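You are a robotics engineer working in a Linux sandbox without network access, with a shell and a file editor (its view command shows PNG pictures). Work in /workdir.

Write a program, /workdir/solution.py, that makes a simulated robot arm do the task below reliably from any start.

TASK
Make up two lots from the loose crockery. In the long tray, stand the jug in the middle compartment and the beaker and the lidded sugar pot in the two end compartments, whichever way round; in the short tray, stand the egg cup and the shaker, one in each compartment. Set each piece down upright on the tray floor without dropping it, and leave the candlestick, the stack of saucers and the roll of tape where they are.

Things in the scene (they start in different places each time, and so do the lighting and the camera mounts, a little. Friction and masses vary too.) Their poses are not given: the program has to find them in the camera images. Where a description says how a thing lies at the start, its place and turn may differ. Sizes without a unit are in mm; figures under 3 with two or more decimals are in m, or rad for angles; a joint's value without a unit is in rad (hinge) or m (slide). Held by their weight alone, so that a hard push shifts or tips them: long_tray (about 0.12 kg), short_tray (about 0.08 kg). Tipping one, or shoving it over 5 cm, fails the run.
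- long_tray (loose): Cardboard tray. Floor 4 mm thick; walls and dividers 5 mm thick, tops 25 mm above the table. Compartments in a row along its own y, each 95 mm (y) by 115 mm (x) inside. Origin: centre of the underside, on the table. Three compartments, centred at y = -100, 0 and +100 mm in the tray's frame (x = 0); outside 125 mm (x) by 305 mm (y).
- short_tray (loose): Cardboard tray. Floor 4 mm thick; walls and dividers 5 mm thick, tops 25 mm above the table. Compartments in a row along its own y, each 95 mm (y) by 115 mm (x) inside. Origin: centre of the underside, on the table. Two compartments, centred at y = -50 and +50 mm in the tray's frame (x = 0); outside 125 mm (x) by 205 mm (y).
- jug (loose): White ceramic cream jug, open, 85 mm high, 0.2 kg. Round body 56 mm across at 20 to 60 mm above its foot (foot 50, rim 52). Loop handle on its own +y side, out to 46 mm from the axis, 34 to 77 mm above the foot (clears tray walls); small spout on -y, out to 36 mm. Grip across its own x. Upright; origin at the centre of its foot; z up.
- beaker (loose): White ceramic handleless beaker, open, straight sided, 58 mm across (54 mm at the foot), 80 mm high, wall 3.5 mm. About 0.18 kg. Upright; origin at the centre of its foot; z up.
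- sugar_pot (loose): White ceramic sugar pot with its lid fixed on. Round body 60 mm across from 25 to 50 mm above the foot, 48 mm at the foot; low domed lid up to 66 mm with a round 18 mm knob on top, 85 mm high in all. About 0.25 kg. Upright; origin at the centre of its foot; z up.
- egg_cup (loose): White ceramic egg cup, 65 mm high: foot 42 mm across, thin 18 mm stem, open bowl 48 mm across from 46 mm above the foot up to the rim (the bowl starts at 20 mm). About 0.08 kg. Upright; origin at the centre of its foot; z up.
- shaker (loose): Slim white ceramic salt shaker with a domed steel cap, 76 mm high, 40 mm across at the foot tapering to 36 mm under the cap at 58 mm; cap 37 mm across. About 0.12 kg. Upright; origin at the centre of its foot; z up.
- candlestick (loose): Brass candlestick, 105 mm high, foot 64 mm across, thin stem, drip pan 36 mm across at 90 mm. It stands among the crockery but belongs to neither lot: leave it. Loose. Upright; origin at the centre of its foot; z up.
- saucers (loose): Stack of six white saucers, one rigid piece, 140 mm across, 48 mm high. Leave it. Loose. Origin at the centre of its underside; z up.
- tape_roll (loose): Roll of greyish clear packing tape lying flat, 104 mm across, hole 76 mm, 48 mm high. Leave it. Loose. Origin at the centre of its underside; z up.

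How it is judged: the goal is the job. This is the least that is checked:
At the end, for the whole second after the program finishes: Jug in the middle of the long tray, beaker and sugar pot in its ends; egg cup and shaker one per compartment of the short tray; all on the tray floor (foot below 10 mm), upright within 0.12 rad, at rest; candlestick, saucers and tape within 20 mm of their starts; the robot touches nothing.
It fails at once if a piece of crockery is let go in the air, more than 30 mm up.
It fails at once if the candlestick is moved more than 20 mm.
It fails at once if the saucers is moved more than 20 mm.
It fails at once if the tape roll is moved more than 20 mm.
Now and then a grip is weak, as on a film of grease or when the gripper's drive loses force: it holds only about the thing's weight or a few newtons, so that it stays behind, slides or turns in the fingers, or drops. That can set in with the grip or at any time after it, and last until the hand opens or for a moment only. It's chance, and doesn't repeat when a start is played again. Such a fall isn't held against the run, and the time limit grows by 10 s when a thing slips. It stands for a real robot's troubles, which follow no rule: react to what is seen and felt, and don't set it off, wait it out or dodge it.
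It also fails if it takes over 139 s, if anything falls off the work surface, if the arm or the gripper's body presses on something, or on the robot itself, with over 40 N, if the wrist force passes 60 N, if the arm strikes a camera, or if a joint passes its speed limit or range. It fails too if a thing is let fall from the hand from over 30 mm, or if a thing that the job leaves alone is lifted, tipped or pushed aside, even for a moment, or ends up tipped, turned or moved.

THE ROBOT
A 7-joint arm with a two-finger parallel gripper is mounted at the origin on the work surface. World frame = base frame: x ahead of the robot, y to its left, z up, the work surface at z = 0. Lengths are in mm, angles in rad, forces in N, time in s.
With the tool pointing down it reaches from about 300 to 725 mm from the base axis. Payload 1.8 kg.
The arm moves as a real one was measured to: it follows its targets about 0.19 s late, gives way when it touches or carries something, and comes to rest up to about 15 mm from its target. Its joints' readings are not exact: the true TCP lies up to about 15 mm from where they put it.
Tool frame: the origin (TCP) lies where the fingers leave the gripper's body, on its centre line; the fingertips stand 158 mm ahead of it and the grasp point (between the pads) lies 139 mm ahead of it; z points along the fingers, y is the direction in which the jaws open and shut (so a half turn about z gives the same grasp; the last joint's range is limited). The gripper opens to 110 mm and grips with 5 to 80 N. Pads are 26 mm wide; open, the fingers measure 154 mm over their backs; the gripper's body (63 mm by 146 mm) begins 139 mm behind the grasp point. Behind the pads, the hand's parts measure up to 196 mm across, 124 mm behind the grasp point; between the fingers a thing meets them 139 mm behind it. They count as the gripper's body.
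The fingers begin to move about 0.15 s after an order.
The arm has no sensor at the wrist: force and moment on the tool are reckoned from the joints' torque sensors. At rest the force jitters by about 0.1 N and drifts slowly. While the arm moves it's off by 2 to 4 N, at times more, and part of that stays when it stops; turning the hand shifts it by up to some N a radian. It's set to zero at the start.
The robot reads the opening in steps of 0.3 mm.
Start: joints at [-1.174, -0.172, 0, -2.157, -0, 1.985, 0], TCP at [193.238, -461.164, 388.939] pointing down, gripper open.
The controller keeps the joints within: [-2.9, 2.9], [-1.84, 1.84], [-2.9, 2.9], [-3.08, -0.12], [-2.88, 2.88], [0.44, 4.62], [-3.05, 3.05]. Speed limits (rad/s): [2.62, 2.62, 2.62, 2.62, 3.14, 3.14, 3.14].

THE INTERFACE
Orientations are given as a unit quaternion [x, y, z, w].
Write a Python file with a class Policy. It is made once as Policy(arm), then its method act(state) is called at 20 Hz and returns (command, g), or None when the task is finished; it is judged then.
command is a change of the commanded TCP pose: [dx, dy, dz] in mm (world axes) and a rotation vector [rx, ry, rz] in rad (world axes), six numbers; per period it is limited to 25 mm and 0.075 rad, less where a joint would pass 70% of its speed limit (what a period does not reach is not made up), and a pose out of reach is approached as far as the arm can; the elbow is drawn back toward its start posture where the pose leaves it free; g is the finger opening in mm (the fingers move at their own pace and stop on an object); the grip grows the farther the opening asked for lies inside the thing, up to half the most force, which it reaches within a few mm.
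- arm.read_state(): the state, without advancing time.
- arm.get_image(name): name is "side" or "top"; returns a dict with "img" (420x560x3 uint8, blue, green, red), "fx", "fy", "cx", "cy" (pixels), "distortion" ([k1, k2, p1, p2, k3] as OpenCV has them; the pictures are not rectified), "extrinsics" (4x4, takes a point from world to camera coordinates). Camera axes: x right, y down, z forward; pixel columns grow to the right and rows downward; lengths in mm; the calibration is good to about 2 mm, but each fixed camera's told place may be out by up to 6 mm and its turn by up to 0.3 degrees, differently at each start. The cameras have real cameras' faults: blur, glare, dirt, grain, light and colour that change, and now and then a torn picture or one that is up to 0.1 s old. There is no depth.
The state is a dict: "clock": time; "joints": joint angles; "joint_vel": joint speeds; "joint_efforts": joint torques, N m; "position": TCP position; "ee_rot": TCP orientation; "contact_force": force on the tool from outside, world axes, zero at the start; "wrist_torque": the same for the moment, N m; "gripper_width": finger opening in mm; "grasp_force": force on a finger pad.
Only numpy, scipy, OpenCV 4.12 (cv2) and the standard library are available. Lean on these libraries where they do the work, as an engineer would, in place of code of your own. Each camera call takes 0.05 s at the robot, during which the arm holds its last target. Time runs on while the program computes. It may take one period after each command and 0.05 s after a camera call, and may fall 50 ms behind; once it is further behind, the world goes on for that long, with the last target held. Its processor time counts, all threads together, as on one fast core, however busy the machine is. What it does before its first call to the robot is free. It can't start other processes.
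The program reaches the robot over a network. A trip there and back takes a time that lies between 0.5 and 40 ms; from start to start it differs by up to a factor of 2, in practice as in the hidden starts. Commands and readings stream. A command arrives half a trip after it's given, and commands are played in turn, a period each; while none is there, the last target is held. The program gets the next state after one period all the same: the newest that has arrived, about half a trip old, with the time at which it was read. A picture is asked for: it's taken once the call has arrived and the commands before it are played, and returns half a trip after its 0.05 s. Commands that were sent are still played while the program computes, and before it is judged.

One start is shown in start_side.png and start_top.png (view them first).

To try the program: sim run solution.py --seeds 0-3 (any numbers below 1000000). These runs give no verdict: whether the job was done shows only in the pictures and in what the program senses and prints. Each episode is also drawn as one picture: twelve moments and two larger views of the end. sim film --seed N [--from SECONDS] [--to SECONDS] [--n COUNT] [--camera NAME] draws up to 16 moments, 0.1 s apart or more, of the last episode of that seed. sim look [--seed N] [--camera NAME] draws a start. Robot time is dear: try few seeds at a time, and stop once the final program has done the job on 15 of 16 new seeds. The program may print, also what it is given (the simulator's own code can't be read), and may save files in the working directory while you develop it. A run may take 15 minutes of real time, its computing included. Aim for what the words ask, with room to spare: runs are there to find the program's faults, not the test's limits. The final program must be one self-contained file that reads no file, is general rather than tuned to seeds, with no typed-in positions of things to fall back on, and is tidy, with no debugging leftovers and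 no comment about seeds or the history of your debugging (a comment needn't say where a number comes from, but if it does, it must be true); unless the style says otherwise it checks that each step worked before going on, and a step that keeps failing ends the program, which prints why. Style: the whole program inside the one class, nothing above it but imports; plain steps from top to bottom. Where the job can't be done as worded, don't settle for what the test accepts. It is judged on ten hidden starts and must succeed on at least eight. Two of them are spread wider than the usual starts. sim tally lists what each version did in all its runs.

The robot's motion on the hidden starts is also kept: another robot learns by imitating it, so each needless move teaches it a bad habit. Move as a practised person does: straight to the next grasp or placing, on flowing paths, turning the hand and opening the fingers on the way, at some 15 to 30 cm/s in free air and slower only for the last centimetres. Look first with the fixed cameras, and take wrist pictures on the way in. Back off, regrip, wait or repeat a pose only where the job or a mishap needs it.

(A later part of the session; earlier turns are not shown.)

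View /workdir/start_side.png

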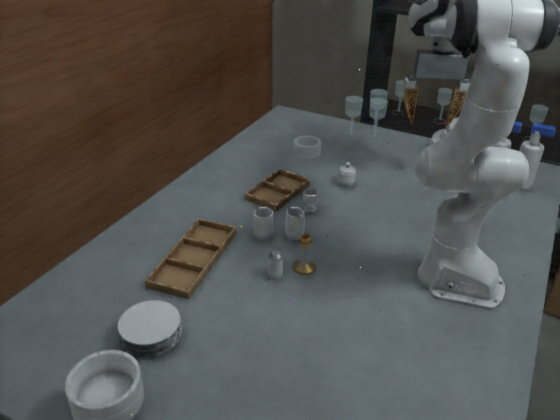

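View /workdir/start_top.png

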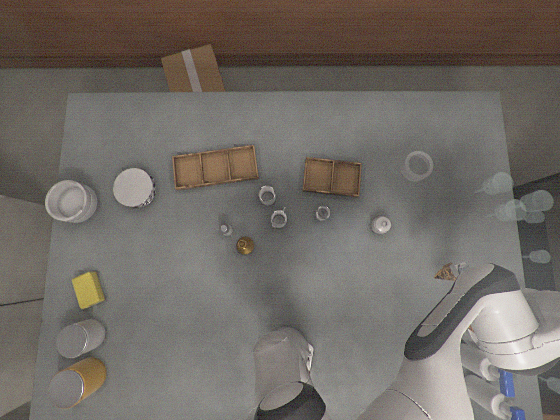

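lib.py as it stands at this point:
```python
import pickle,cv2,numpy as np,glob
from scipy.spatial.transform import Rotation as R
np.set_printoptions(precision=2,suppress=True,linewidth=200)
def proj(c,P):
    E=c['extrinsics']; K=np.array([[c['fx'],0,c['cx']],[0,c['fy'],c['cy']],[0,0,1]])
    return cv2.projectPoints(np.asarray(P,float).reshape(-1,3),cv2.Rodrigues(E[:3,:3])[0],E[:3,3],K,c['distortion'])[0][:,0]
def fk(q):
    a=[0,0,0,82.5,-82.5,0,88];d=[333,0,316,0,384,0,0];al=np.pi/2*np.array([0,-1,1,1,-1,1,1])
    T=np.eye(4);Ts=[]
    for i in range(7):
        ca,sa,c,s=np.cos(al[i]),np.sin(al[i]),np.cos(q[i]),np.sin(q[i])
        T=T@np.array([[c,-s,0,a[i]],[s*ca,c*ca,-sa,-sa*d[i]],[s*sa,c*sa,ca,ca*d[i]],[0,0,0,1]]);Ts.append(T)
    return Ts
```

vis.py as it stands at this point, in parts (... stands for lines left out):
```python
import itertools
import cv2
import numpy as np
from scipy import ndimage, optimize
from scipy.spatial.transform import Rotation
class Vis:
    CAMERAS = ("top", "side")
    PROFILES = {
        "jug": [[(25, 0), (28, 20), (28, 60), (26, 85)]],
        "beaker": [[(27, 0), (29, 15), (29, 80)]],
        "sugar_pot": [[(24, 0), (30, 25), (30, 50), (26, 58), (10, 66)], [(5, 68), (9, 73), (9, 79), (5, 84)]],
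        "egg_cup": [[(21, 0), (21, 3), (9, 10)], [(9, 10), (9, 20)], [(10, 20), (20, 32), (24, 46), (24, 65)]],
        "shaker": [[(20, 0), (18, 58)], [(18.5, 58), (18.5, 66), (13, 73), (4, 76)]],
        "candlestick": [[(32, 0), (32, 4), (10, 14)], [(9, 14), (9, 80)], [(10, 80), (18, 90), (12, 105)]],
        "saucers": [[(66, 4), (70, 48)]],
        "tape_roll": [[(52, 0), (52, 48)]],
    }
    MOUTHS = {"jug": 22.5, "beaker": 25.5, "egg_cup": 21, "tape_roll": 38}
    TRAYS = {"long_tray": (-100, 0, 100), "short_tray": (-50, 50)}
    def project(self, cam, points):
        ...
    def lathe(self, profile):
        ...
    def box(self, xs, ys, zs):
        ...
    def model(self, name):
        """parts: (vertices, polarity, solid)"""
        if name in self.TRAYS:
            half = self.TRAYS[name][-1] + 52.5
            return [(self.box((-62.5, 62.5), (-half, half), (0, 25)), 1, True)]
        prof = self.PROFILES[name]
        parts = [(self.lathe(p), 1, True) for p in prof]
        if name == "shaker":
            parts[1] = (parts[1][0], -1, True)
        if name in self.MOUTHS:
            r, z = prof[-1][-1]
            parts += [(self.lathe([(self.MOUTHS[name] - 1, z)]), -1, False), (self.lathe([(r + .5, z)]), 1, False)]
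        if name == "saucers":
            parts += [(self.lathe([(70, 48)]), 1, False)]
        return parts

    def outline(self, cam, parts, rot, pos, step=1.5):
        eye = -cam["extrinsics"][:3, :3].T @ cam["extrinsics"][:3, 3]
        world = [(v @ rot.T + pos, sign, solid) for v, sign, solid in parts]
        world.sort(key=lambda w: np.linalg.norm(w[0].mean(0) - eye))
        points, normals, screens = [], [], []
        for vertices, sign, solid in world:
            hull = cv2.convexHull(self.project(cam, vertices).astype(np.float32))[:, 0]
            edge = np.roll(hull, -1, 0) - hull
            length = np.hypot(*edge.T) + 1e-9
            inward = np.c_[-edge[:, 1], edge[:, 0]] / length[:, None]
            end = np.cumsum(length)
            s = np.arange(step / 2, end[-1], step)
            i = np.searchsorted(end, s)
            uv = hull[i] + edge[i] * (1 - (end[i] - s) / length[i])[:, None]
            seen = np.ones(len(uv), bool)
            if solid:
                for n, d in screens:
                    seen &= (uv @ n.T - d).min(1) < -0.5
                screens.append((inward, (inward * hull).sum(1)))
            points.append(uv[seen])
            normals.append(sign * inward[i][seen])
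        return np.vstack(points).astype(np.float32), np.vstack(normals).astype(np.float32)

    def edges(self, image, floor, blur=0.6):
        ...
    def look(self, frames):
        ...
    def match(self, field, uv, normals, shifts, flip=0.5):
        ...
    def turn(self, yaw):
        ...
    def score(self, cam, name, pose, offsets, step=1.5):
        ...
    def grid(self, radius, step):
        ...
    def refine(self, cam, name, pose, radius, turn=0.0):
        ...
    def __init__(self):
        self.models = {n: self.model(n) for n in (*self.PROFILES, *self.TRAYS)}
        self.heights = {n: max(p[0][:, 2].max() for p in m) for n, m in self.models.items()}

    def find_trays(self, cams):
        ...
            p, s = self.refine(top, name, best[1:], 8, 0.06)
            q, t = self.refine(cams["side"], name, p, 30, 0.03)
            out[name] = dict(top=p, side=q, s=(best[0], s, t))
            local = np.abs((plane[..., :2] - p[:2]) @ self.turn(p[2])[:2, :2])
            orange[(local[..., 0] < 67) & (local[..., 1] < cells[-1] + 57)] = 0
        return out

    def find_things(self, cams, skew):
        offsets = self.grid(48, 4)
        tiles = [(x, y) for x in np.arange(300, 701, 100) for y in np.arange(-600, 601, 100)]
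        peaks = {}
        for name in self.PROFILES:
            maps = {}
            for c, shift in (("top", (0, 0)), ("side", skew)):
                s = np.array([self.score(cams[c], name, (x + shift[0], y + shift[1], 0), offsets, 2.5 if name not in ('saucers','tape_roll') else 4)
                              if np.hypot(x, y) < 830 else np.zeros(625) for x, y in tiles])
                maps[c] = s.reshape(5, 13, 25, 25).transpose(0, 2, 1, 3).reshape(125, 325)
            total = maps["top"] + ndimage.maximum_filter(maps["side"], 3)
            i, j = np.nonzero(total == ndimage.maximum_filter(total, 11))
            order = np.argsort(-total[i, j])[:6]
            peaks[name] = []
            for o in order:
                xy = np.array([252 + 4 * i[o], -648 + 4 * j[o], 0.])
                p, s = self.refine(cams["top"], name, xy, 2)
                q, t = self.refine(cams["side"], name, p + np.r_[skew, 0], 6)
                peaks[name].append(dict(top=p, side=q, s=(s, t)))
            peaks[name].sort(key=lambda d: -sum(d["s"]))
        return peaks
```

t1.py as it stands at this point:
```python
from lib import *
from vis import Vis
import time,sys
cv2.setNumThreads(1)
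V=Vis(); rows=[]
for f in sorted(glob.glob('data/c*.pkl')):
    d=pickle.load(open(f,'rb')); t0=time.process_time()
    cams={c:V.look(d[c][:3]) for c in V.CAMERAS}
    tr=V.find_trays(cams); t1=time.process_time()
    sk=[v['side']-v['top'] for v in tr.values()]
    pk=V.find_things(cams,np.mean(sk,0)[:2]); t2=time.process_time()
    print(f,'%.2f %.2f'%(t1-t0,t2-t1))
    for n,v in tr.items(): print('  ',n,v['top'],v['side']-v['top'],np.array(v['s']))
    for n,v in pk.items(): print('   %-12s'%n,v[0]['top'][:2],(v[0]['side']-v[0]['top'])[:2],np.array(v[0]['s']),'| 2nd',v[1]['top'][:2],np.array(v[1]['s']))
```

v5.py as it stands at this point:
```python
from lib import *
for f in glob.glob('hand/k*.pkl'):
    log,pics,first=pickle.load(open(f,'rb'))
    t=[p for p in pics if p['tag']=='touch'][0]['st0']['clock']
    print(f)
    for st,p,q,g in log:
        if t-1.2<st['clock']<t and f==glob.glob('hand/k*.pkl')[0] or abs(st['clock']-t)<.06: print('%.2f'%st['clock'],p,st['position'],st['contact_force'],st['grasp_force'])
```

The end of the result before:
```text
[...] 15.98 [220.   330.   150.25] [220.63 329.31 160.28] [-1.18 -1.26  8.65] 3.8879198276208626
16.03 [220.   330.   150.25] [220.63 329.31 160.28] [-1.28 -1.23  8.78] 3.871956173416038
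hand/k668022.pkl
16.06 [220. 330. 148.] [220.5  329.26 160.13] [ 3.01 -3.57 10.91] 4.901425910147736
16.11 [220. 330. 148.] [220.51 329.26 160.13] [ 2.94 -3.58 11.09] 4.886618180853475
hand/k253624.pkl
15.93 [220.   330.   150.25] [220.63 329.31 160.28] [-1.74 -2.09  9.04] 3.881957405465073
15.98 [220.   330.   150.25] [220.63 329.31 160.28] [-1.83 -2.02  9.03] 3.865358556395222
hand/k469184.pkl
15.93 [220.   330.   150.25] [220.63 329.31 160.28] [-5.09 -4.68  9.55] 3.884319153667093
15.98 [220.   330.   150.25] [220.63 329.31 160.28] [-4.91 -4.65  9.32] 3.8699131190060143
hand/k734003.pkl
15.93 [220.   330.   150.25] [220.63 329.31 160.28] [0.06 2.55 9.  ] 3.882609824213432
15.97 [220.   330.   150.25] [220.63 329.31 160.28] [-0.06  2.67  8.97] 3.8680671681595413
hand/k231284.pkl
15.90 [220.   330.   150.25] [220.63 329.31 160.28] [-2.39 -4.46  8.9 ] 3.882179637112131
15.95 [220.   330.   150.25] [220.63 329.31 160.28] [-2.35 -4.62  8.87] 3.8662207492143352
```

```bash
cd /workdir; python3 - <<'E'
s=open('vis.py').read()
s=s.replace('''            parts[1] = (parts[1][0], -1, True)
''','''            parts[1] = (parts[1][0], -1, True)
            parts += [(self.lathe([(4, 66), (9, 70), (9, 74), (4, 77)]), 1, False)]
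''')
s=s.replace('''    def outline(''','''    def handle(self):
        loop = [(28, 75), (43, 71), (43, 51), (30, 38)]
        parts = [(np.vstack([self.box((-4, 4), (y - 3, y + 3), (z - 3, z + 3)) for y, z in loop[i:i + 2]]), 1, True) for i in range(3)]
        return parts + [(self.box((-6, 6), (-36, -25), (79, 85)), 1, True)]

    def outline(''')
a=s.index("    def find_things")
s=s[:a]+'''    def find_things(self, cams, skew):
        offsets = self.grid(48, 4)
        tiles = [(x, y) for x in np.arange(300, 701, 100) for y in np.arange(-600, 601, 100)]
        peaks = {}
        for name in self.PROFILES:
            big = name in ('saucers','tape_roll')
            maps = {}
            for c, shift in (("top", (0, 0)), ("side", skew)):
                s = np.array([self.score(cams[c], name, (x + shift[0], y + shift[1], 0), offsets, 5 if big else 3)
                              if np.hypot(x, y) < (830 if big else 720) else np.zeros(625) for x, y in tiles])
                maps[c] = s.reshape(5, 13, 25, 25).transpose(0, 2, 1, 3).reshape(125, 325)
            total = maps["top"] + ndimage.maximum_filter(maps["side"], 5)
            i, j = np.nonzero(total == ndimage.maximum_filter(total, 15))
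            order = np.argsort(-total[i, j])[:5 if name in self.PIECES else 2]
            peaks[name] = []
            for o in order:
                xy = np.array([252 + 4 * i[o], -648 + 4 * j[o], 0.])
                p, s = self.refine(cams["top"], name, xy, 2)
                q, t = self.refine(cams["side"], name, p + np.r_[skew, 0], 8)
                h = 0
                if name == "jug":
                    yaws = np.arange(0, 2 * np.pi, np.pi / 18)
                    hs = [[self.score(cams[c], "handle", (*at[:2], yaw), np.zeros((1, 2)), 0.7)[0] for yaw in yaws] for c, at in (("top", p), ("side", q))]
                    hs = np.sum(hs, 0); h = hs.max(); p[2] = q[2] = yaws[hs.argmax()]
                peaks[name].append(dict(top=p, side=q, s=(s, t, h), total=s + t + 0.5 * h))
            peaks[name].sort(key=lambda d: -d['total'])
        return peaks

    PIECES = ("jug", "beaker", "sugar_pot", "egg_cup", "shaker")

    def assign(self, peaks):
        names = list(self.PIECES) + ['candlestick']
        out = []
        for combo in itertools.product(*[peaks[n] for n in names]):
            xy = np.array([c['top'][:2] for c in combo])
            d = np.linalg.norm(xy[:, None] - xy, axis=2) + 100 * np.eye(6)
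            if d.min() > 42: out.append((sum(c['total'] for c in combo), combo))
        out.sort(key=lambda o: -o[0])
        best = dict(zip(names, out[0][1]))
        for n in ('saucers','tape_roll'): best[n] = peaks[n][0]
        return best, out[0][0] - out[1][0], [n for n, a, b in zip(names, out[0][1], out[1][1]) if a is not b]
'''
s=s.replace("        self.heights =","        self.models['handle'] = self.handle()\n        self.heights =")
open('vis.py','w').write(s)
E
cat > t1.py <<'E'
from lib import *
from vis import Vis
import time,sys
cv2.setNumThreads(1)
V=Vis(); rows=[]; out={}
for f in sorted(glob.glob('data/c*.pkl'))+sorted(glob.glob('hand/k*.pkl')):
    d=pickle.load(open(f,'rb')); t0=time.process_time()
    if 'hand' in f: d=d[2]
    cams={c:V.look(d[c][:3]) for c in V.CAMERAS}
    tr=V.find_trays(cams); t1=time.process_time()
    sk=[v['side']-v['top'] for v in tr.values()]
    pk=V.find_things(cams,np.mean(sk,0)[:2]); best,m,who=V.assign(pk); t2=time.process_time()
    print(f,'%.2f %.2f margin %.2f'%(t1-t0,t2-t1,m),who,' '.join('%s %.2f'%(n[:3],v['total']) for n,v in best.items()),'handle',[round(float(p['s'][2]),2) for p in pk['jug']])
    out[f]={**tr,**best}
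    k=2.5; im=cv2.resize(cv2.convertScaleAbs(cams['top']['img'],alpha=120/np.median(cams['top']['img'])),None,fx=k,fy=k,interpolation=cv2.INTER_CUBIC)
    for n,v in out[f].items():
        for m in [n]+['handle']*(n=='jug'):
            if m=='handle' or m not in V.PIECES:
              for u in V.outline(cams['top'],V.models[m],V.turn(v['top'][2]),np.r_[v['top'][:2],0],3)[0]: cv2.circle(im,tuple(((u+.5)*k).astype(int)),1,(0,0,255),-1)
        cv2.putText(im,n[:3],tuple(((V.project(cams['top'],np.r_[v['top'][:2],0])+[-5,16])*k).astype(int)),0,.5,(255,0,0),1)
    rows.append(im[340:690,280:1120])
pickle.dump(out,open('scenes.pkl','wb'))
rows+=[rows[0]*0]*(len(rows)%2)
for j in range(0,len(rows),10): cv2.imwrite('pics/s%d.png'%(j//10),np.vstack([np.hstack(rows[i:i+2]) for i in range(j,min(j+10,len(rows)),2)]))
E
python3 t1.py
```

View /workdir/pics/s0.png

View /workdir/pics/s1.png

```text
data/c00.pkl 0.29 1.05 margin 0.34 ['shaker'] jug 1.42 bea 1.22 sug 0.96 egg 1.27 sha 0.87 can 1.29 sau 1.65 tap 1.03 handle [0.61, 0.11, 0.07, 0.14, 0.17]
data/c01.pkl 0.28 1.06 margin 0.67 ['jug', 'beaker'] jug 1.53 bea 1.29 sug 1.55 egg 1.27 sha 1.08 can 1.27 sau 1.67 tap 1.49 handle [0.72, 0.16, 0.07, 0.1, 0.27]
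data/c02.pkl 0.28 1.02 margin 0.46 ['jug', 'beaker'] jug 1.18 bea 1.02 sug 0.88 egg 0.97 sha 0.86 can 1.31 sau 1.49 tap 0.83 handle [0.5, 0.24, 0.15, 0.15, 0.16]
data/c03.pkl 0.29 1.06 margin 0.38 ['jug', 'beaker'] jug 1.50 bea 1.36 sug 1.19 egg 1.27 sha 0.93 can 1.26 sau 1.69 tap 0.87 handle [0.45, 0.19, 0.12, 0.18, 0.07]
data/c04.pkl 0.29 1.06 margin 0.42 ['jug', 'beaker'] jug 1.48 bea 1.32 sug 1.24 egg 1.27 sha 1.03 can 1.26 sau 1.56 tap 0.99 handle [0.43, 0.22, 0.1, 0.08, 0.21]
data/c05.pkl 0.28 1.07 margin 0.34 ['jug', 'beaker'] jug 1.13 bea 1.03 sug 1.42 egg 0.85 sha 0.78 can 1.29 sau 1.49 tap 1.31 handle [0.56, 0.3, 0.06, 0.17, 0.25]
data/c06.pkl 0.28 1.07 margin 0.41 ['jug', 'beaker'] jug 1.11 bea 1.11 sug 1.05 egg 0.95 sha 0.91 can 1.14 sau 1.58 tap 1.39 handle [0.47, 0.16, 0.12, 0.15, 0.14]
data/c07.pkl 0.29 1.09 margin 0.35 ['jug', 'beaker'] jug 1.11 bea 1.07 sug 0.94 egg 0.75 sha 1.04 can 1.31 sau 1.55 tap 0.80 handle [0.22, 0.28, 0.03, 0.25, 0.17]
data/c08.pkl 0.29 1.07 margin 0.18 ['jug'] jug 0.74 bea 1.17 sug 1.28 egg 1.00 sha 0.74 can 1.35 sau 1.51 tap 1.48 handle [0.12, 0.06, 0.31, 0.09, 0.13]
data/c09.pkl 0.28 1.07 margin 0.47 ['shaker'] jug 1.45 bea 1.31 sug 1.13 egg 1.27 sha 1.07 can 1.18 sau 1.66 tap 0.97 handle [0.7, 0.23, 0.08, 0.12, 0.28]
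data/c10.pkl 0.29 1.11 margin 0.66 ['jug', 'beaker'] jug 1.46 bea 1.25 sug 1.48 egg 1.17 sha 1.04 can 1.31 sau 1.58 tap 0.90 handle [0.87, 0.13, 0.07, 0.15, 0.18]
data/c11.pkl 0.30 1.07 margin 0.42 ['jug', 'beaker'] jug 1.29 bea 0.87 sug 1.12 egg 0.92 sha 0.86 can 1.20 sau 1.60 tap 1.08 handle [0.54, 0.03, 0.11, 0.11, 0.05]
hand/k106233.pkl 0.27 1.05 margin 0.36 ['jug', 'beaker'] jug 0.95 bea 0.94 sug 1.00 egg 0.96 sha 0.99 can 1.29 sau 1.61 tap 0.90 handle [0.39, 0.09, 0.07, 0.11, 0.11]
hand/k231284.pkl 0.27 1.07 margin 0.75 ['jug', 'beaker'] jug 1.44 bea 1.35 sug 1.48 egg 1.26 sha 1.23 can 1.34 sau 1.62 tap 0.83 handle [0.8, 0.14, 0.13, 0.21, 0.04]
hand/k253624.pkl 0.28 1.07 margin 0.26 ['sugar_pot'] jug 1.05 bea 1.02 sug 0.76 egg 0.87 sha 0.91 can 1.22 sau 1.52 tap 0.99 handle [0.34, 0.21, 0.12, 0.15, 0.24]
hand/k469184.pkl 0.28 1.05 margin 0.29 ['sugar_pot', 'egg_cup'] jug 1.09 bea 0.95 sug 0.77 egg 0.78 sha 0.99 can 1.25 sau 1.50 tap 1.07 handle [0.53, 0.12, 0.12, 0.26, 0.18]
hand/k668022.pkl 0.29 1.06 margin 0.40 ['jug', 'beaker'] jug 1.08 bea 1.12 sug 1.20 egg 1.12 sha 1.12 can 1.29 sau 1.61 tap 0.85 handle [0.18, 0.23, 0.06, 0.08, 0.12]
hand/k734003.pkl 0.29 1.06 margin 0.31 ['beaker'] jug 1.13 bea 0.89 sug 0.98 egg 0.89 sha 0.82 can 1.30 sau 1.62 tap 0.62 handle [0.51, 0.14, 0.07, 0.1, 0.14]
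```

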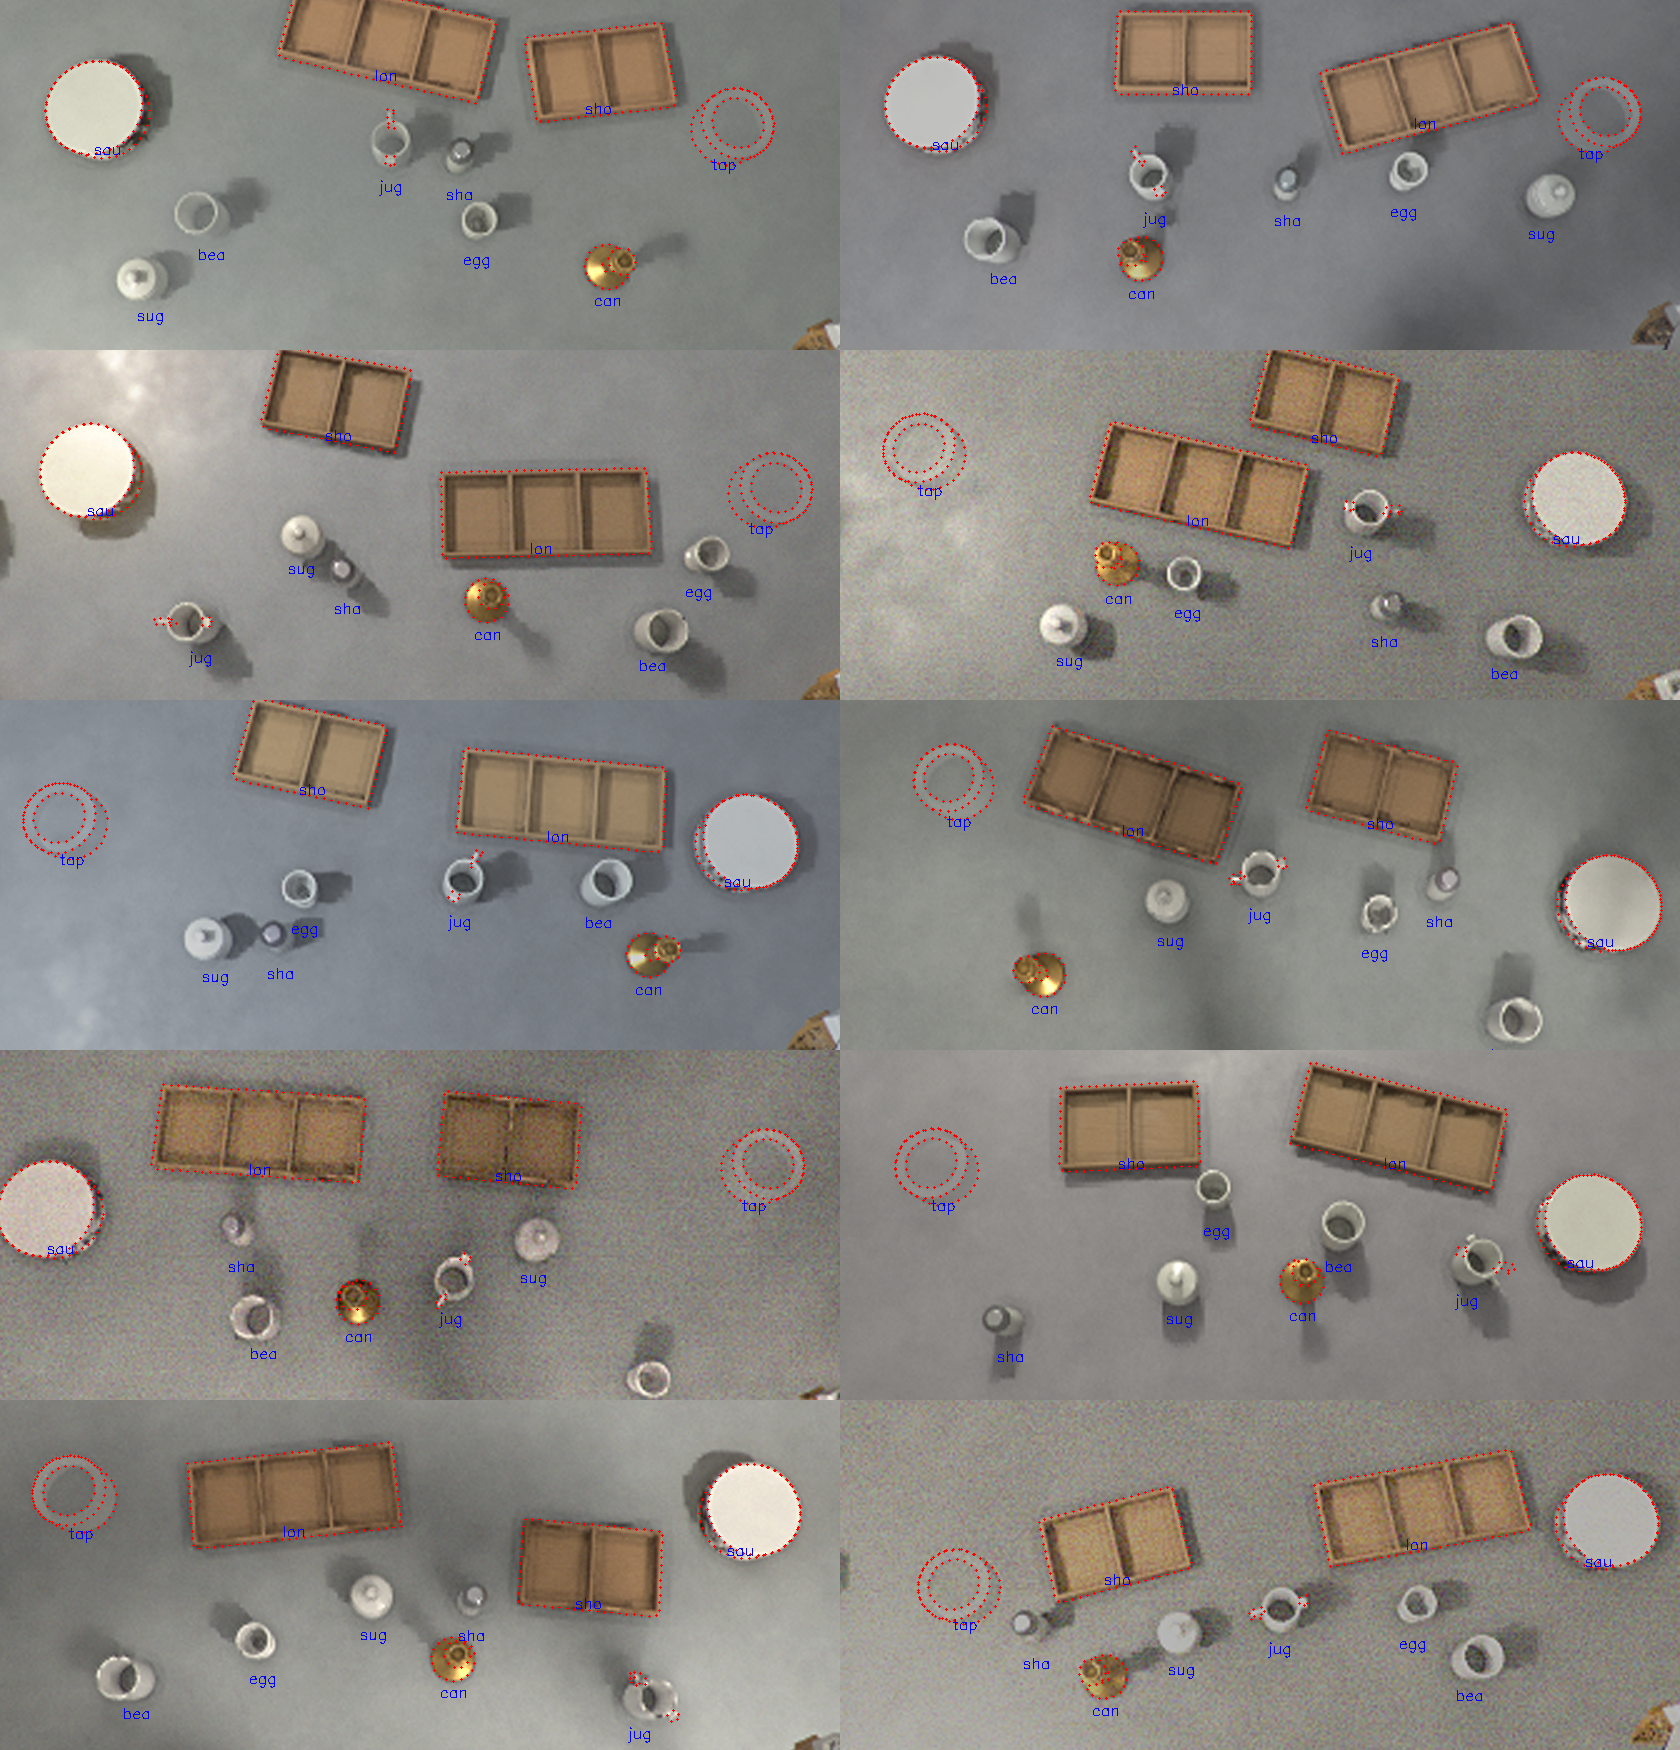

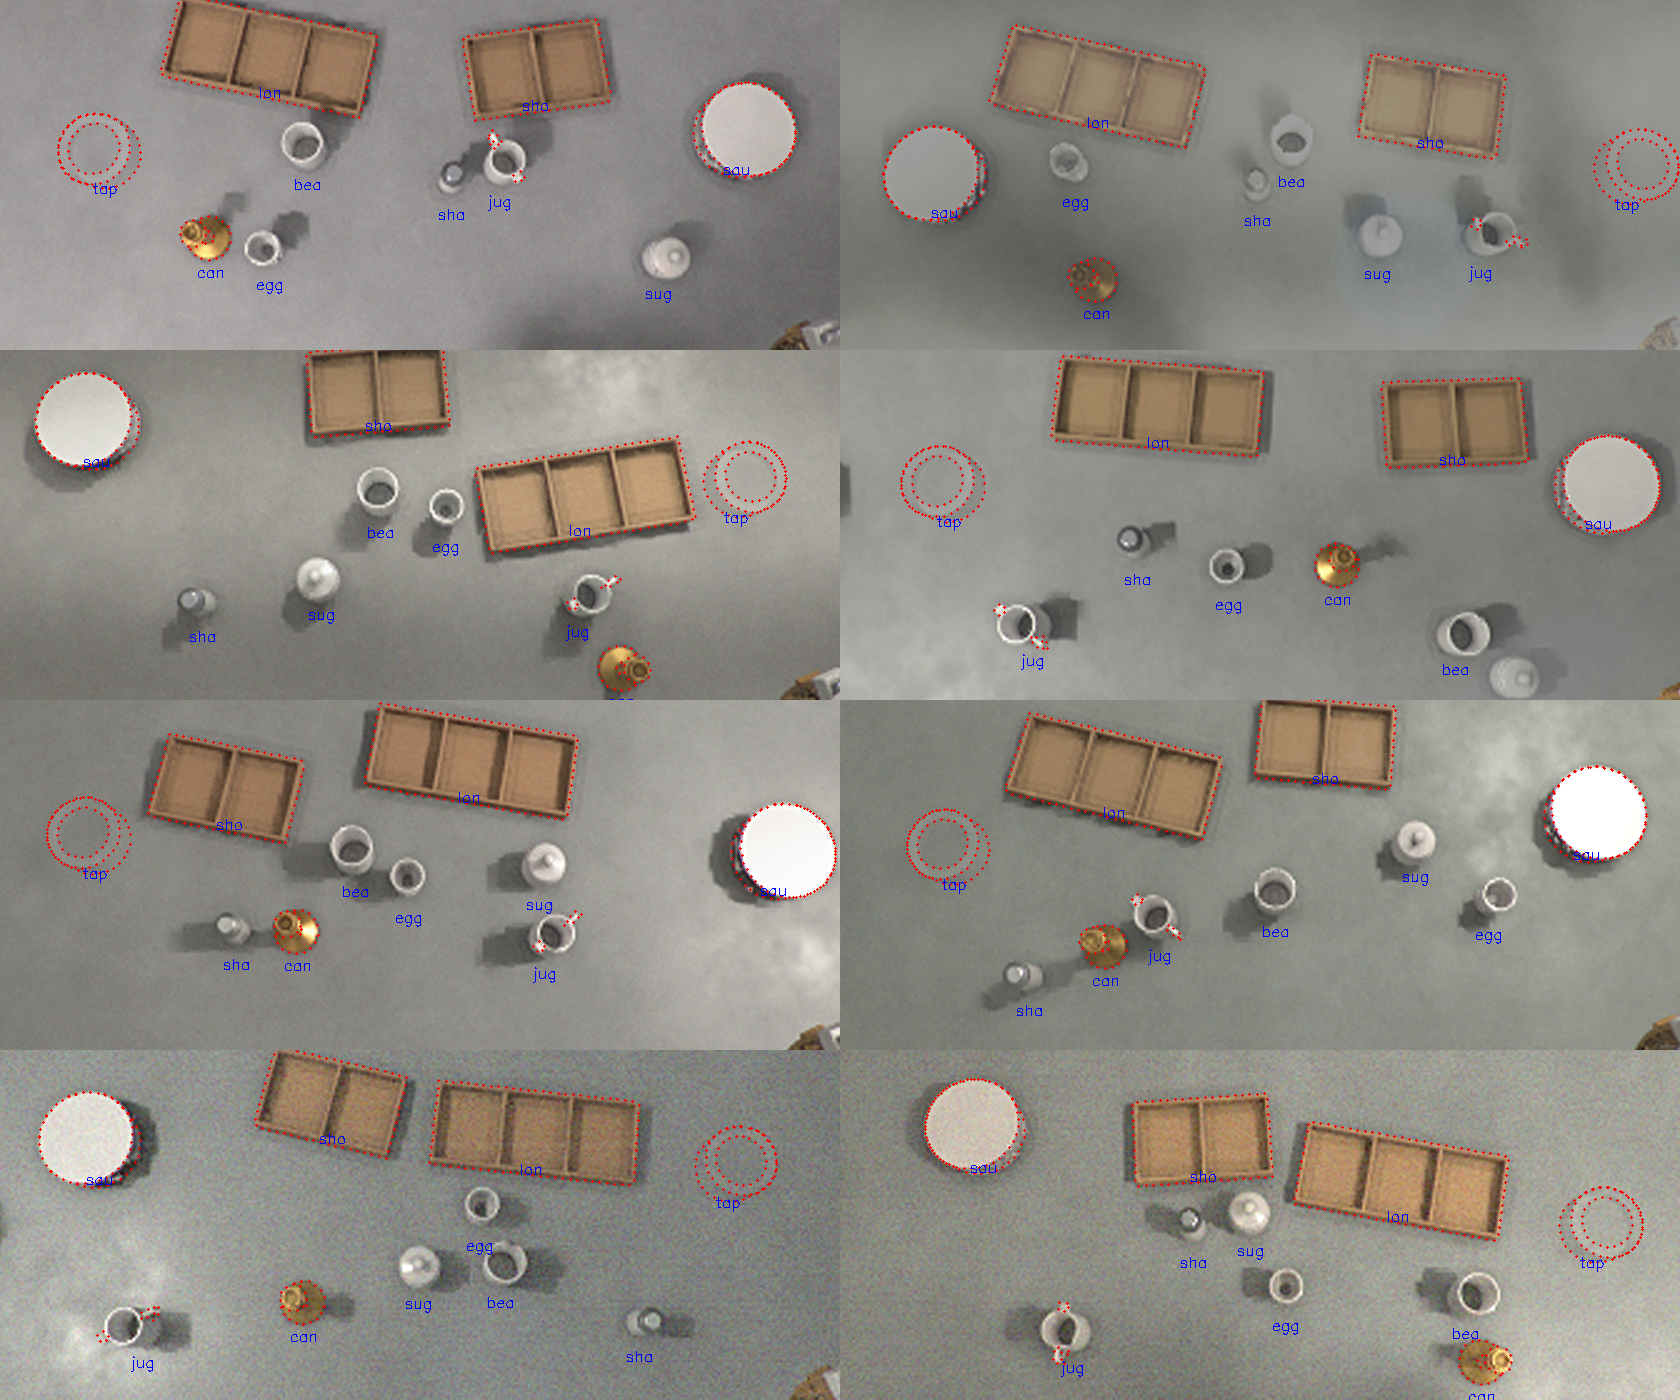

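```bash
cd /workdir; cat > ba.py <<'E'
from lib import *
from vis import Vis
from scipy.optimize import least_squares
import os
V=Vis(); scenes=pickle.load(open('scenes.pkl','rb'))
def hand(w):
    fx,z0,t0,z1,t1,t2,zt, bx,by0,by1,bz0,bz1, X,Y,Z0,Z1, yin=[12,42,37,75,37.5,2,158,13,13,41,18.5,36.5,23,72.5,-74,-4.5,0]
    F=[];B=[]
    for s in(1,-1):
        F.append((np.array([(x,s*(w/2+y),z) for x in(-fx,fx) for y,z in((yin,z0),(t0,z0),(t1,z1),(t2,zt),(yin,zt))]),1,True))
        B.append((V.box((-bx,bx),(s*(w/2+by0),s*(w/2+by1)),(bz0,bz1)),1,True))
    return F,B,[(V.box((-X,X),(-Y,Y),(Z0,Z1)),1,True)]
def sc(cam,st,sh):
    F,B,D=hand(st['gripper_width']); Rm=R.from_quat(st['ee_rot']).as_matrix()
    a=V.outline(cam,F,Rm,st['position']); b=V.outline(cam,B,Rm,st['position']); d=V.outline(cam,D,Rm,st['position'])
    return V.match(cam['orange_edges'],*a,sh,0)+.4*V.match(cam['grey_edges'],*b,sh,0)+.4*V.match(cam['grey_edges'],*d,sh,1)
def cap(cam,st,g):
    T=fk(np.r_[st['joints'][:6],0])[-1]
    cx,cz,a,b,tilt=g; t=np.linspace(0,2*np.pi,32,endpoint=False)
    return V.outline(cam,[(np.c_[cx+a*np.cos(t),b*np.sin(t),cz+tilt*np.cos(t)],-1,False)],T[:3,:3],T[:3,3])
h=np.array([0,-66,30,34,0.])
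def sc2(cam,st,sh): return V.match(cam['grey_edges'],*cap(cam,st,h),sh,0)
def shift(f,*a):
    G=V.grid(14,1); s=f(*a,G); c=G[s.argmax()]; G=c+V.grid(1,.125); s=f(*a,G); return G[s.argmax()],s.max()
def tip(q,z): T=fk(q)[-1]; return T[:3,3]+T[:3,2]*(190.5+z)
def capp(q,c): T=fk(np.r_[q[:6],0])[-1]; return T[:3,3]+T[:3,:3]@c
fs=sorted(glob.glob('hand/k*.pkl')); D=[]
tops=[]
for f in fs:
    log,pics,first=pickle.load(open(f,'rb'))
    for p in pics:
        if p['tag']=='pose': tops.append((V.look([p['top']]),p['top_st']))
for it in range(2):
  S=[shift(sc2,*o)[0] for o in tops]
  for k in (4,2,3):
    ds=np.arange(-8,8.1,1)/(it*3+1); h[k]+=ds[np.argmax([sum(V.match(o[0]['grey_edges'],*cap(*o,h+np.eye(5)[k]*d),s+V.grid(1,.25),0).max() for o,s in zip(tops,S)) for d in ds])]
  print(h)
for f in fs:
    log,pics,first=pickle.load(open(f,'rb')); O=[]
    for p in pics:
        cam=V.look([p['side']]); st=p['side_st']; s,v=shift(sc,cam,st)
        O.append((p['tag'],'side',st['joints'],V.project(cam,tip(st['joints'],70))+s,v,p))
        if p['tag']!='start':
            cam=V.look([p['top']]); st=p['top_st']; s,v=shift(sc2,cam,st)
            O.append((p['tag'],'top',st['joints'],V.project(cam,capp(st['joints'],np.array([0,0,h[1]])))+s,v,p))
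    cams={c:first[c][0] for c in V.CAMERAS}
    pts={c:V.project(cams[c],np.array([np.r_[v[c][:2],V.heights[n]*.6] for n,v in scenes[f].items()])) for c in cams}
    D.append((cams,O,pts,np.array([np.r_[v['top'][:2],V.heights[n]*.6] for n,v in scenes[f].items()])))
pickle.dump(D,open('ba.pkl','wb'))
def pr(cam,e,P):
    E=cam['extrinsics']; C=-E[:3,:3].T@E[:3,3]
    return V.project(cam,R.from_rotvec(e[3:]).apply(P-C-e[:3])+C)
def res(x,show=False):
    dq=x[:7]; c=x[7:10]; dz=x[10]; r=[dq/0.015,(c-[0,0,-66])/[10,1,10],[dz/4]]
    for i,(cams,O,pts,P0) in enumerate(D):
        y=x[11+i*32:43+i*32]; e={'top':y[:6],'side':y[6:12]}; P=P0+np.c_[y[12:].reshape(10,2),np.zeros(10)]
        r.append(y[:12]/np.tile([3,3,3,.0025,.0025,.0025],2))
        for k in cams:
            rr=(pr(cams[k],e[k],P)-pts[k]); r.append(rr.ravel()/.4)
            if show: print(k,e[k][:3],e[k][3:]*57.3,rr.T)
        for tag,k,q,uv,v,p in O:
            f=lambda q:pr(cams[k],e[k],tip(q+dq,70+dz) if k=='side' else capp(q+dq,c))
            rr=f(q)-uv
            if tag!='move': r.append(rr/.4)
            if tag=='touch': r.append([tip(q+dq,158)[2]/1.])
            if show: 
                ex=''
                if tag=='move':
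                    v_=(f(q+p[k+'_st']['joint_vel']*.01)-f(q))/.01; ex='age %.3f speed %.0f'%(rr@v_/(v_@v_),np.linalg.norm(v_))
                print('   ',tag,k,rr,'%.2f'%v,tip(q+dq,139)-tip(q,139),ex)
    return np.concatenate(r)
x=np.zeros(11+32*len(D)); x[9]=-66
s=least_squares(res,x,loss='soft_l1',x_scale='jac'); res(s.x,True); print(s.x[:7]*1000,s.x[7:11],np.sqrt(np.diag(np.linalg.inv(s.jac.T@s.jac)))[:11]*np.r_[[1000]*7,[1]*4])
E
python3 ba.py
```

```text
[  0. -66.  31.  34.   1.]
[  0.   -66.    31.25  34.     3.  ]
top [ 1.41 -4.01 -1.35] [0.06 0.05 0.14] [[-0.09 -0.06 -0.44 -0.23  0.54  0.33  0.31  0.01 -0.3   0.07]
 [ 0.    0.01 -0.23  0.19  0.11  0.06  0.02  0.13 -0.11  0.13]]
side [-1.31  1.84 -0.38] [ 0.02 -0.03  0.15] [[ 0.03  0.01  0.43 -0.05 -0.2  -0.15 -0.08 -0.12  0.13 -0.16]
 [-0.16 -0.09 -1.01 -0.96  0.53  0.52  0.27 -0.05 -0.14  0.04]]
    start side [ 0.28 -0.11] 1.03 [ 2.66  8.26 -2.73] 
    pose side [0.12 0.13] 1.08 [-1.65  8.45 -2.69] 
    pose top [-0.03  0.09] 0.95 [-1.63  8.45 -2.69] 
    pose side [0.31 0.33] 0.71 [-4.66  8.09 -2.79] 
    pose top [ 0.19 -0.05] 0.78 [-4.66  8.09 -2.81] 
    pose side [-0.22 -0.42] 0.72 [-6.21  5.44 -2.57] 
    pose top [-0.04  0.14] 0.89 [-6.21  5.44 -2.57] 
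    pose side [ 0.1  -0.05] 0.73 [-8.62  3.7  -2.8 ] 
    pose top [-0.08 -0.58] 0.86 [-8.62  3.7  -2.82] 
    pose side [ 0.07 -0.  ] 0.88 [-8.69 -0.18 -2.65] 
    pose top [0.02 0.  ] 0.96 [-8.69 -0.18 -2.65] 
    pose side [-0.19 -0.31] 0.89 [-7.64 -2.91 -2.63] 
    pose top [ 0.37 -0.25] 0.92 [-7.64 -2.89 -2.62] 
    touch side [0.06 0.29] 0.94 [-6.67 -4.05 -2.48] 
    touch top [-0.18  0.01] 0.94 [-6.67 -4.05 -2.48] 
    pose side [0.18 0.06] 0.92 [-7.12 -3.34 -2.64] 
    pose top [0.15 0.05] 0.87 [-7.12 -3.34 -2.62] 
    move side [-3.31 -5.03] 0.78 [-7.65 -1.1  -2.47] age 0.056 speed 108
    move top [ 5.68 -6.29] 0.75 [-7.71 -0.7  -2.48] age 0.047 speed 179
    move side [-3.5 -4.2] 0.62 [-7.82  1.08 -2.55] age 0.060 speed 91
    move top [ 6.07 -6.9 ] 0.81 [-7.81  1.41 -2.58] age 0.058 speed 159
    move side [-2.05 -2.11] 0.58 [-7.66  2.89 -2.77] age 0.058 speed 51
    move top [ 2.91 -3.9 ] 0.90 [-7.63  3.1  -2.8 ] age 0.053 speed 92
    pose side [-0.47  0.36] 0.59 [-7.59  3.73 -2.88] 
    pose top [-0.34  0.08] 0.94 [-7.6   3.73 -2.88] 
top [ 1.46 -1.74  1.69] [ 0.25  0.27 -0.02] [[-0.13 -0.06  0.22  0.11  0.19  0.22  0.19 -0.07 -0.03 -0.35]
 [-0.03  0.08 -0.16 -0.04 -0.05 -0.05 -0.05  0.06 -0.07  0.04]]
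side [-1.04  1.28 -1.78] [-0.12  0.06  0.06] [[ 0.06 -0.04  0.05 -0.01 -0.03 -0.03 -0.02 -0.02  0.08  0.04]
 [-0.13 -0.17  0.31  0.23  0.63  0.38  0.26 -0.14 -0.01 -0.28]]
    start side [-0.15 -0.17] 1.09 [ 2.66  8.26 -2.73] 
    pose side [-0.18 -0.01] 1.22 [-1.65  8.45 -2.69] 
    pose top [0.07 0.11] 0.87 [-1.63  8.45 -2.69] 
    pose side [ 0.41 -0.03] 0.78 [-4.66  8.09 -2.8 ] 
    pose top [0.   0.01] 0.89 [-4.66  8.09 -2.81] 
    pose side [-0.3  -0.71] 1.12 [-6.21  5.44 -2.57] 
    pose top [-0.03  0.04] 0.88 [-6.21  5.44 -2.57] 
    pose side [ 0.13 -0.07] 0.96 [-8.62  3.7  -2.8 ] 
    pose top [ 0.06 -0.07] 0.91 [-8.62  3.7  -2.82] 
    pose side [0.06 0.14] 0.90 [-8.69 -0.18 -2.65] 
    pose top [-0.16 -0.18] 0.74 [-8.69 -0.18 -2.65] 
    pose side [-0.11 -0.25] 0.93 [-7.64 -2.91 -2.63] 
    pose top [ 0.33 -0.29] 0.88 [-7.64 -2.89 -2.62] 
    touch side [-0.07  0.28] 0.95 [-6.67 -4.05 -2.48] 
    touch top [-0.07  0.18] 0.93 [-6.67 -4.05 -2.48] 
    pose side [0.13 0.25] 0.97 [-7.12 -3.34 -2.64] 
    pose top [-0.02  0.13] 0.85 [-7.12 -3.34 -2.62] 
    move side [-3.3  -3.94] 0.78 [-7.65 -1.1  -2.47] age 0.048 speed 108
    move top [ 4.89 -5.03] 0.74 [-7.7  -0.76 -2.48] age 0.038 speed 185
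    move side [-3.92 -4.59] 0.52 [-7.82  1.09 -2.55] age 0.067 speed 91
    move top [ 3.69 -4.4 ] 0.77 [-7.8   1.41 -2.58] age 0.036 speed 158
    move side [-3.   -2.23] 0.48 [-7.67  2.86 -2.76] age 0.070 speed 52
    move top [ 2.78 -3.66] 0.90 [-7.63  3.1  -2.8 ] age 0.050 speed 92
    pose side [ 0.06 -0.62] 0.47 [-7.59  3.73 -2.88] 
    pose top [-0.34  0.16] 0.97 [-7.6   3.73 -2.88] 
top [ 1.21 -0.64  2.16] [ 0.1  -0.1  -0.21] [[-0.01 -0.05 -0.13  0.23  0.2  -0.23  0.41 -0.06  0.03 -0.26]
 [ 0.03  0.11  0.29 -0.06 -0.1   0.09  0.15  0.03 -0.11  0.12]]
side [-1.25  0.03 -2.16] [0.02 0.06 0.29] [[-0.02 -0.06 -0.15 -0.02  0.    0.   -0.2  -0.    0.09 -0.01]
 [-0.04 -0.12 -0.83  0.45  0.9  -0.59  0.27 -0.08  0.15 -0.3 ]]
    start side [ 0.04 -0.34] 0.88 [ 2.66  8.26 -2.73] 
    pose side [-0.07  0.06] 0.98 [-1.65  8.45 -2.69] 
    pose top [0.07 0.03] 0.92 [-1.63  8.45 -2.69] 
    pose side [ 0.43 -0.17] 0.72 [-4.66  8.09 -2.79] 
    pose top [ 0.04 -0.06] 0.86 [-4.66  8.09 -2.81] 
    pose side [-0.15 -0.01] 0.89 [-6.21  5.44 -2.57] 
    pose top [-0.09 -0.13] 0.90 [-6.21  5.44 -2.57] 
    pose side [ 0.29 -0.39] 0.89 [-8.62  3.7  -2.8 ] 
    pose top [-0.08 -0.18] 0.92 [-8.62  3.7  -2.82] 
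    pose side [0.38 0.3 ] 0.73 [-8.69 -0.18 -2.65] 
    pose top [ 0.17 -0.04] 0.97 [-8.69 -0.18 -2.65] 
    pose side [-0.1  0.1] 0.87 [-7.64 -2.91 -2.63] 
    pose top [ 0.38 -0.32] 0.93 [-7.65 -2.89 -2.62] 
    touch side [-0.1  -0.17] 0.91 [-6.67 -4.05 -2.48] 
    touch top [-0.06  0.22] 0.94 [-6.67 -4.05 -2.48] 
    pose side [0.14 0.49] 0.90 [-7.12 -3.34 -2.64] 
    pose top [-0.1   0.11] 0.93 [-7.12 -3.34 -2.62] 
    move side [-3.06 -3.21] 0.71 [-7.65 -1.1  -2.47] age 0.042 speed 105
    move top [ 9.18 -9.21] 0.75 [-7.71 -0.7  -2.48] age 0.072 speed 181
    move side [-2.79 -3.62] 0.58 [-7.82  1.03 -2.54] age 0.052 speed 88
    move top [ 6.07 -6.88] 0.79 [-7.81  1.41 -2.58] age 0.058 speed 158
    move side [-1.89 -1.5 ] 0.50 [-7.67  2.86 -2.76] age 0.047 speed 51
    move top [ 3.06 -4.44] 0.85 [-7.63  3.1  -2.8 ] age 0.059 speed 91
    pose side [-0.2   0.37] 0.43 [-7.59  3.73 -2.88] 
    pose top [-0.3   0.01] 0.98 [-7.6   3.73 -2.88] 
top [-2.29  0.01 -0.35] [0.13 0.09 0.01] [[-0.01  0.11 -0.26  0.14  0.06  0.14  0.13  0.17  0.01 -0.32]
 [ 0.07  0.16  0.05 -0.21  0.58 -0.11 -0.05 -0.17 -0.05 -0.07]]
side [ 0.82 -0.36  1.86] [ 0.04  0.08 -0.06] [[-0.04 -0.16  0.04  0.09 -0.43  0.02 -0.    0.05  0.04  0.11]
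 [-0.06  0.04 -0.38  0.43 -0.16  0.51  0.14  0.31  0.06 -0.17]]
    start side [-0.02 -0.29] 0.88 [ 2.66  8.26 -2.73] 
    pose side [ 0.02 -0.03] 1.02 [-1.65  8.45 -2.69] 
    pose top [-0.07  0.32] 0.93 [-1.63  8.45 -2.69] 
    pose side [ 0.37 -0.08] 0.70 [-4.66  8.09 -2.79] 
    pose top [ 0.17 -0.21] 0.73 [-4.66  8.09 -2.81] 
    pose side [-0.14 -0.17] 0.91 [-6.21  5.44 -2.57] 
    pose top [-0.16  0.06] 0.94 [-6.21  5.44 -2.57] 
    pose side [ 0.13 -0.24] 0.88 [-8.62  3.7  -2.8 ] 
    pose top [-0.22 -0.17] 0.88 [-8.62  3.7  -2.82] 
    pose side [ 0.08 -0.06] 0.78 [-8.69 -0.18 -2.65] 
    pose top [-0.    0.12] 0.97 [-8.69 -0.18 -2.65] 
    pose side [-0.08 -0.42] 0.93 [-7.64 -2.91 -2.63] 
    pose top [ 0.48 -0.23] 0.94 [-7.65 -2.89 -2.62] 
    touch side [-0.13  0.16] 0.94 [-6.67 -4.05 -2.48] 
    touch top [-0.09 -0.01] 0.96 [-6.67 -4.05 -2.48] 
    pose side [0.16 0.2 ] 0.93 [-7.12 -3.34 -2.64] 
    pose top [0.14 0.18] 0.92 [-7.12 -3.34 -2.62] 
    move side [-2.86 -3.96] 0.73 [-7.65 -1.1  -2.47] age 0.046 speed 107
    move top [ 9.02 -8.82] 0.74 [-7.71 -0.7  -2.48] age 0.072 speed 175
    move side [-2.93 -3.39] 0.52 [-7.82  1.03 -2.54] age 0.050 speed 89
    move top [ 5.91 -6.59] 0.81 [-7.81  1.41 -2.58] age 0.058 speed 154
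    move side [-2.12 -1.77] 0.41 [-7.67  2.86 -2.76] age 0.052 speed 52
    move top [ 2.62 -3.9 ] 0.82 [-7.63  3.1  -2.8 ] age 0.053 speed 88
    pose side [-0.3   0.29] 0.31 [-7.59  3.73 -2.88] 
    pose top [-0.39  0.04] 0.97 [-7.6   3.73 -2.88] 
top [-1.37 -0.98 -2.37] [ 0.1  -0.13 -0.03] [[-0.06 -0.01 -0.01  0.17  0.47  0.14  0.03  0.09 -0.33 -0.03]
 [ 0.07  0.19  0.04 -0.16  0.07  0.07 -0.04  0.13 -0.18  0.18]]
side [-1.5   2.58 -0.68] [0.05 0.23 0.02] [[-0.03 -0.12 -0.02  0.05 -0.19 -0.11  0.02 -0.12  0.18 -0.13]
 [-0.15 -0.15 -0.02  0.57  0.83  0.15  0.08  0.03 -0.1  -0.24]]
    start side [ 0.02 -0.34] 1.10 [ 2.66  8.26 -2.73] 
    pose side [-0.02 -0.04] 1.23 [-1.65  8.45 -2.69] 
    pose top [-0.07 -0.  ] 0.94 [-1.63  8.45 -2.69] 
    pose side [0.81 0.03] 0.81 [-4.66  8.09 -2.8 ] 
    pose top [-0.03 -0.02] 0.92 [-4.66  8.09 -2.81] 
    pose side [-0.31 -0.73] 1.09 [-6.21  5.44 -2.57] 
    pose top [-0.15  0.02] 0.89 [-6.21  5.44 -2.57] 
    pose side [ 0.28 -0.16] 0.92 [-8.62  3.7  -2.8 ] 
    pose top [ 0.07 -0.29] 0.92 [-8.62  3.7  -2.82] 
    pose side [0.25 0.1 ] 0.94 [-8.69 -0.18 -2.65] 
    pose top [-0.12 -0.04] 0.74 [-8.69 -0.18 -2.65] 
    pose side [-0.09 -0.09] 0.91 [-7.64 -2.91 -2.63] 
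    pose top [ 0.41 -0.16] 0.92 [-7.65 -2.89 -2.62] 
    touch side [-0.11  0.56] 0.91 [-6.66 -4.06 -2.48] 
    touch top [-0.03  0.06] 0.91 [-6.66 -4.06 -2.48] 
    pose side [0.16 0.53] 0.92 [-7.11 -3.34 -2.63] 
    pose top [0.08 0.14] 0.87 [-7.11 -3.35 -2.62] 
    move side [-3.15 -4.5 ] 0.81 [-7.65 -1.1  -2.47] age 0.052 speed 106
    move top [ 4.42 -4.84] 0.70 [-7.71 -0.71 -2.48] age 0.037 speed 177
    move side [-3. -4.] 0.57 [-7.82  1.02 -2.54] age 0.057 speed 88
    move top [ 4.27 -5.1 ] 0.76 [-7.81  1.35 -2.57] age 0.042 speed 159
    move side [-2.22 -2.23] 0.43 [-7.66  2.9  -2.77] age 0.063 speed 50
    move top [ 2.7  -3.79] 0.91 [-7.63  3.1  -2.8 ] age 0.052 speed 89
    pose side [-0.14 -0.36] 0.51 [-7.59  3.72 -2.88] 
    pose top [-0.28  0.09] 0.91 [-7.6   3.73 -2.88] 
top [ 3.21  1.3  -0.31] [-0.16 -0.02 -0.17] [[ 0.04 -0.12 -0.28 -0.19  0.26 -0.27  0.09 -0.   -0.03 -0.  ]
 [ 0.01 -0.09  0.12  0.    0.34 -0.09  0.19 -0.01  0.08 -0.04]]
side [-2.34  5.47 -3.43] [ 0.01 -0.1   0.15] [[-0.02  0.09 -0.04  0.05 -0.31  0.13 -0.15  0.01 -0.04  0.04]
 [ 0.06 -0.1  -0.37 -0.52  0.19 -0.4   0.03 -0.   -0.06  0.02]]
    start side [-0.04 -0.17] 1.08 [ 2.66  8.26 -2.73] 
    pose side [ 0.1  -0.06] 1.01 [-1.65  8.45 -2.69] 
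    pose top [ 0.02 -0.07] 0.93 [-1.63  8.45 -2.69] 
    pose side [0.38 0.53] 0.64 [-4.66  8.09 -2.79] 
    pose top [ 0.11 -0.09] 0.90 [-4.66  8.09 -2.81] 
    pose side [-0.19 -0.64] 0.81 [-6.21  5.44 -2.57] 
    pose top [ 0.04 -0.04] 0.89 [-6.21  5.44 -2.57] 
    pose side [0.01 0.02] 0.93 [-8.62  3.7  -2.8 ] 
    pose top [ 0.04 -0.22] 0.90 [-8.62  3.7  -2.82] 
    pose side [-0.1   0.05] 0.78 [-8.69 -0.18 -2.65] 
    pose top [-0.02 -0.01] 0.97 [-8.69 -0.18 -2.65] 
    pose side [-0.02 -0.11] 0.90 [-7.64 -2.9  -2.63] 
    pose top [ 0.35 -0.23] 0.92 [-7.65 -2.89 -2.62] 
    touch side [-0.11  0.56] 0.90 [-6.67 -4.05 -2.48] 
    touch top [-0.1   0.02] 0.89 [-6.67 -4.05 -2.48] 
    pose side [0.22 0.51] 0.89 [-7.12 -3.34 -2.64] 
    pose top [0.12 0.2 ] 0.89 [-7.12 -3.34 -2.62] 
    move side [-4.07 -4.1 ] 0.73 [-7.66 -1.04 -2.48] age 0.052 speed 110
    move top [ 5.53 -4.75] 0.71 [-7.71 -0.7  -2.48] age 0.042 speed 176
    move side [-5.2  -3.39] 0.59 [-7.82  1.08 -2.55] age 0.065 speed 93
    move top [ 5.08 -4.85] 0.75 [-7.81  1.41 -2.58] age 0.046 speed 154
    move side [-2.35 -1.93] 0.48 [-7.66  2.9  -2.77] age 0.058 speed 52
    move top [ 3.22 -3.32] 0.91 [-7.63  3.1  -2.8 ] age 0.052 speed 89
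    pose side [0.12 1.46] 0.39 [-7.59  3.73 -2.88] 
    pose top [-0.38  0.08] 0.97 [-7.6   3.73 -2.88] 
[ -0.7    2.59   6.6    0.43  10.61 -19.74  -0.  ] [ -2.69  -0.15 -71.54   3.04] [ 2.24  1.34  2.3   2.3   3.31  4.55 15.    1.31  0.82  1.48  0.68]
```

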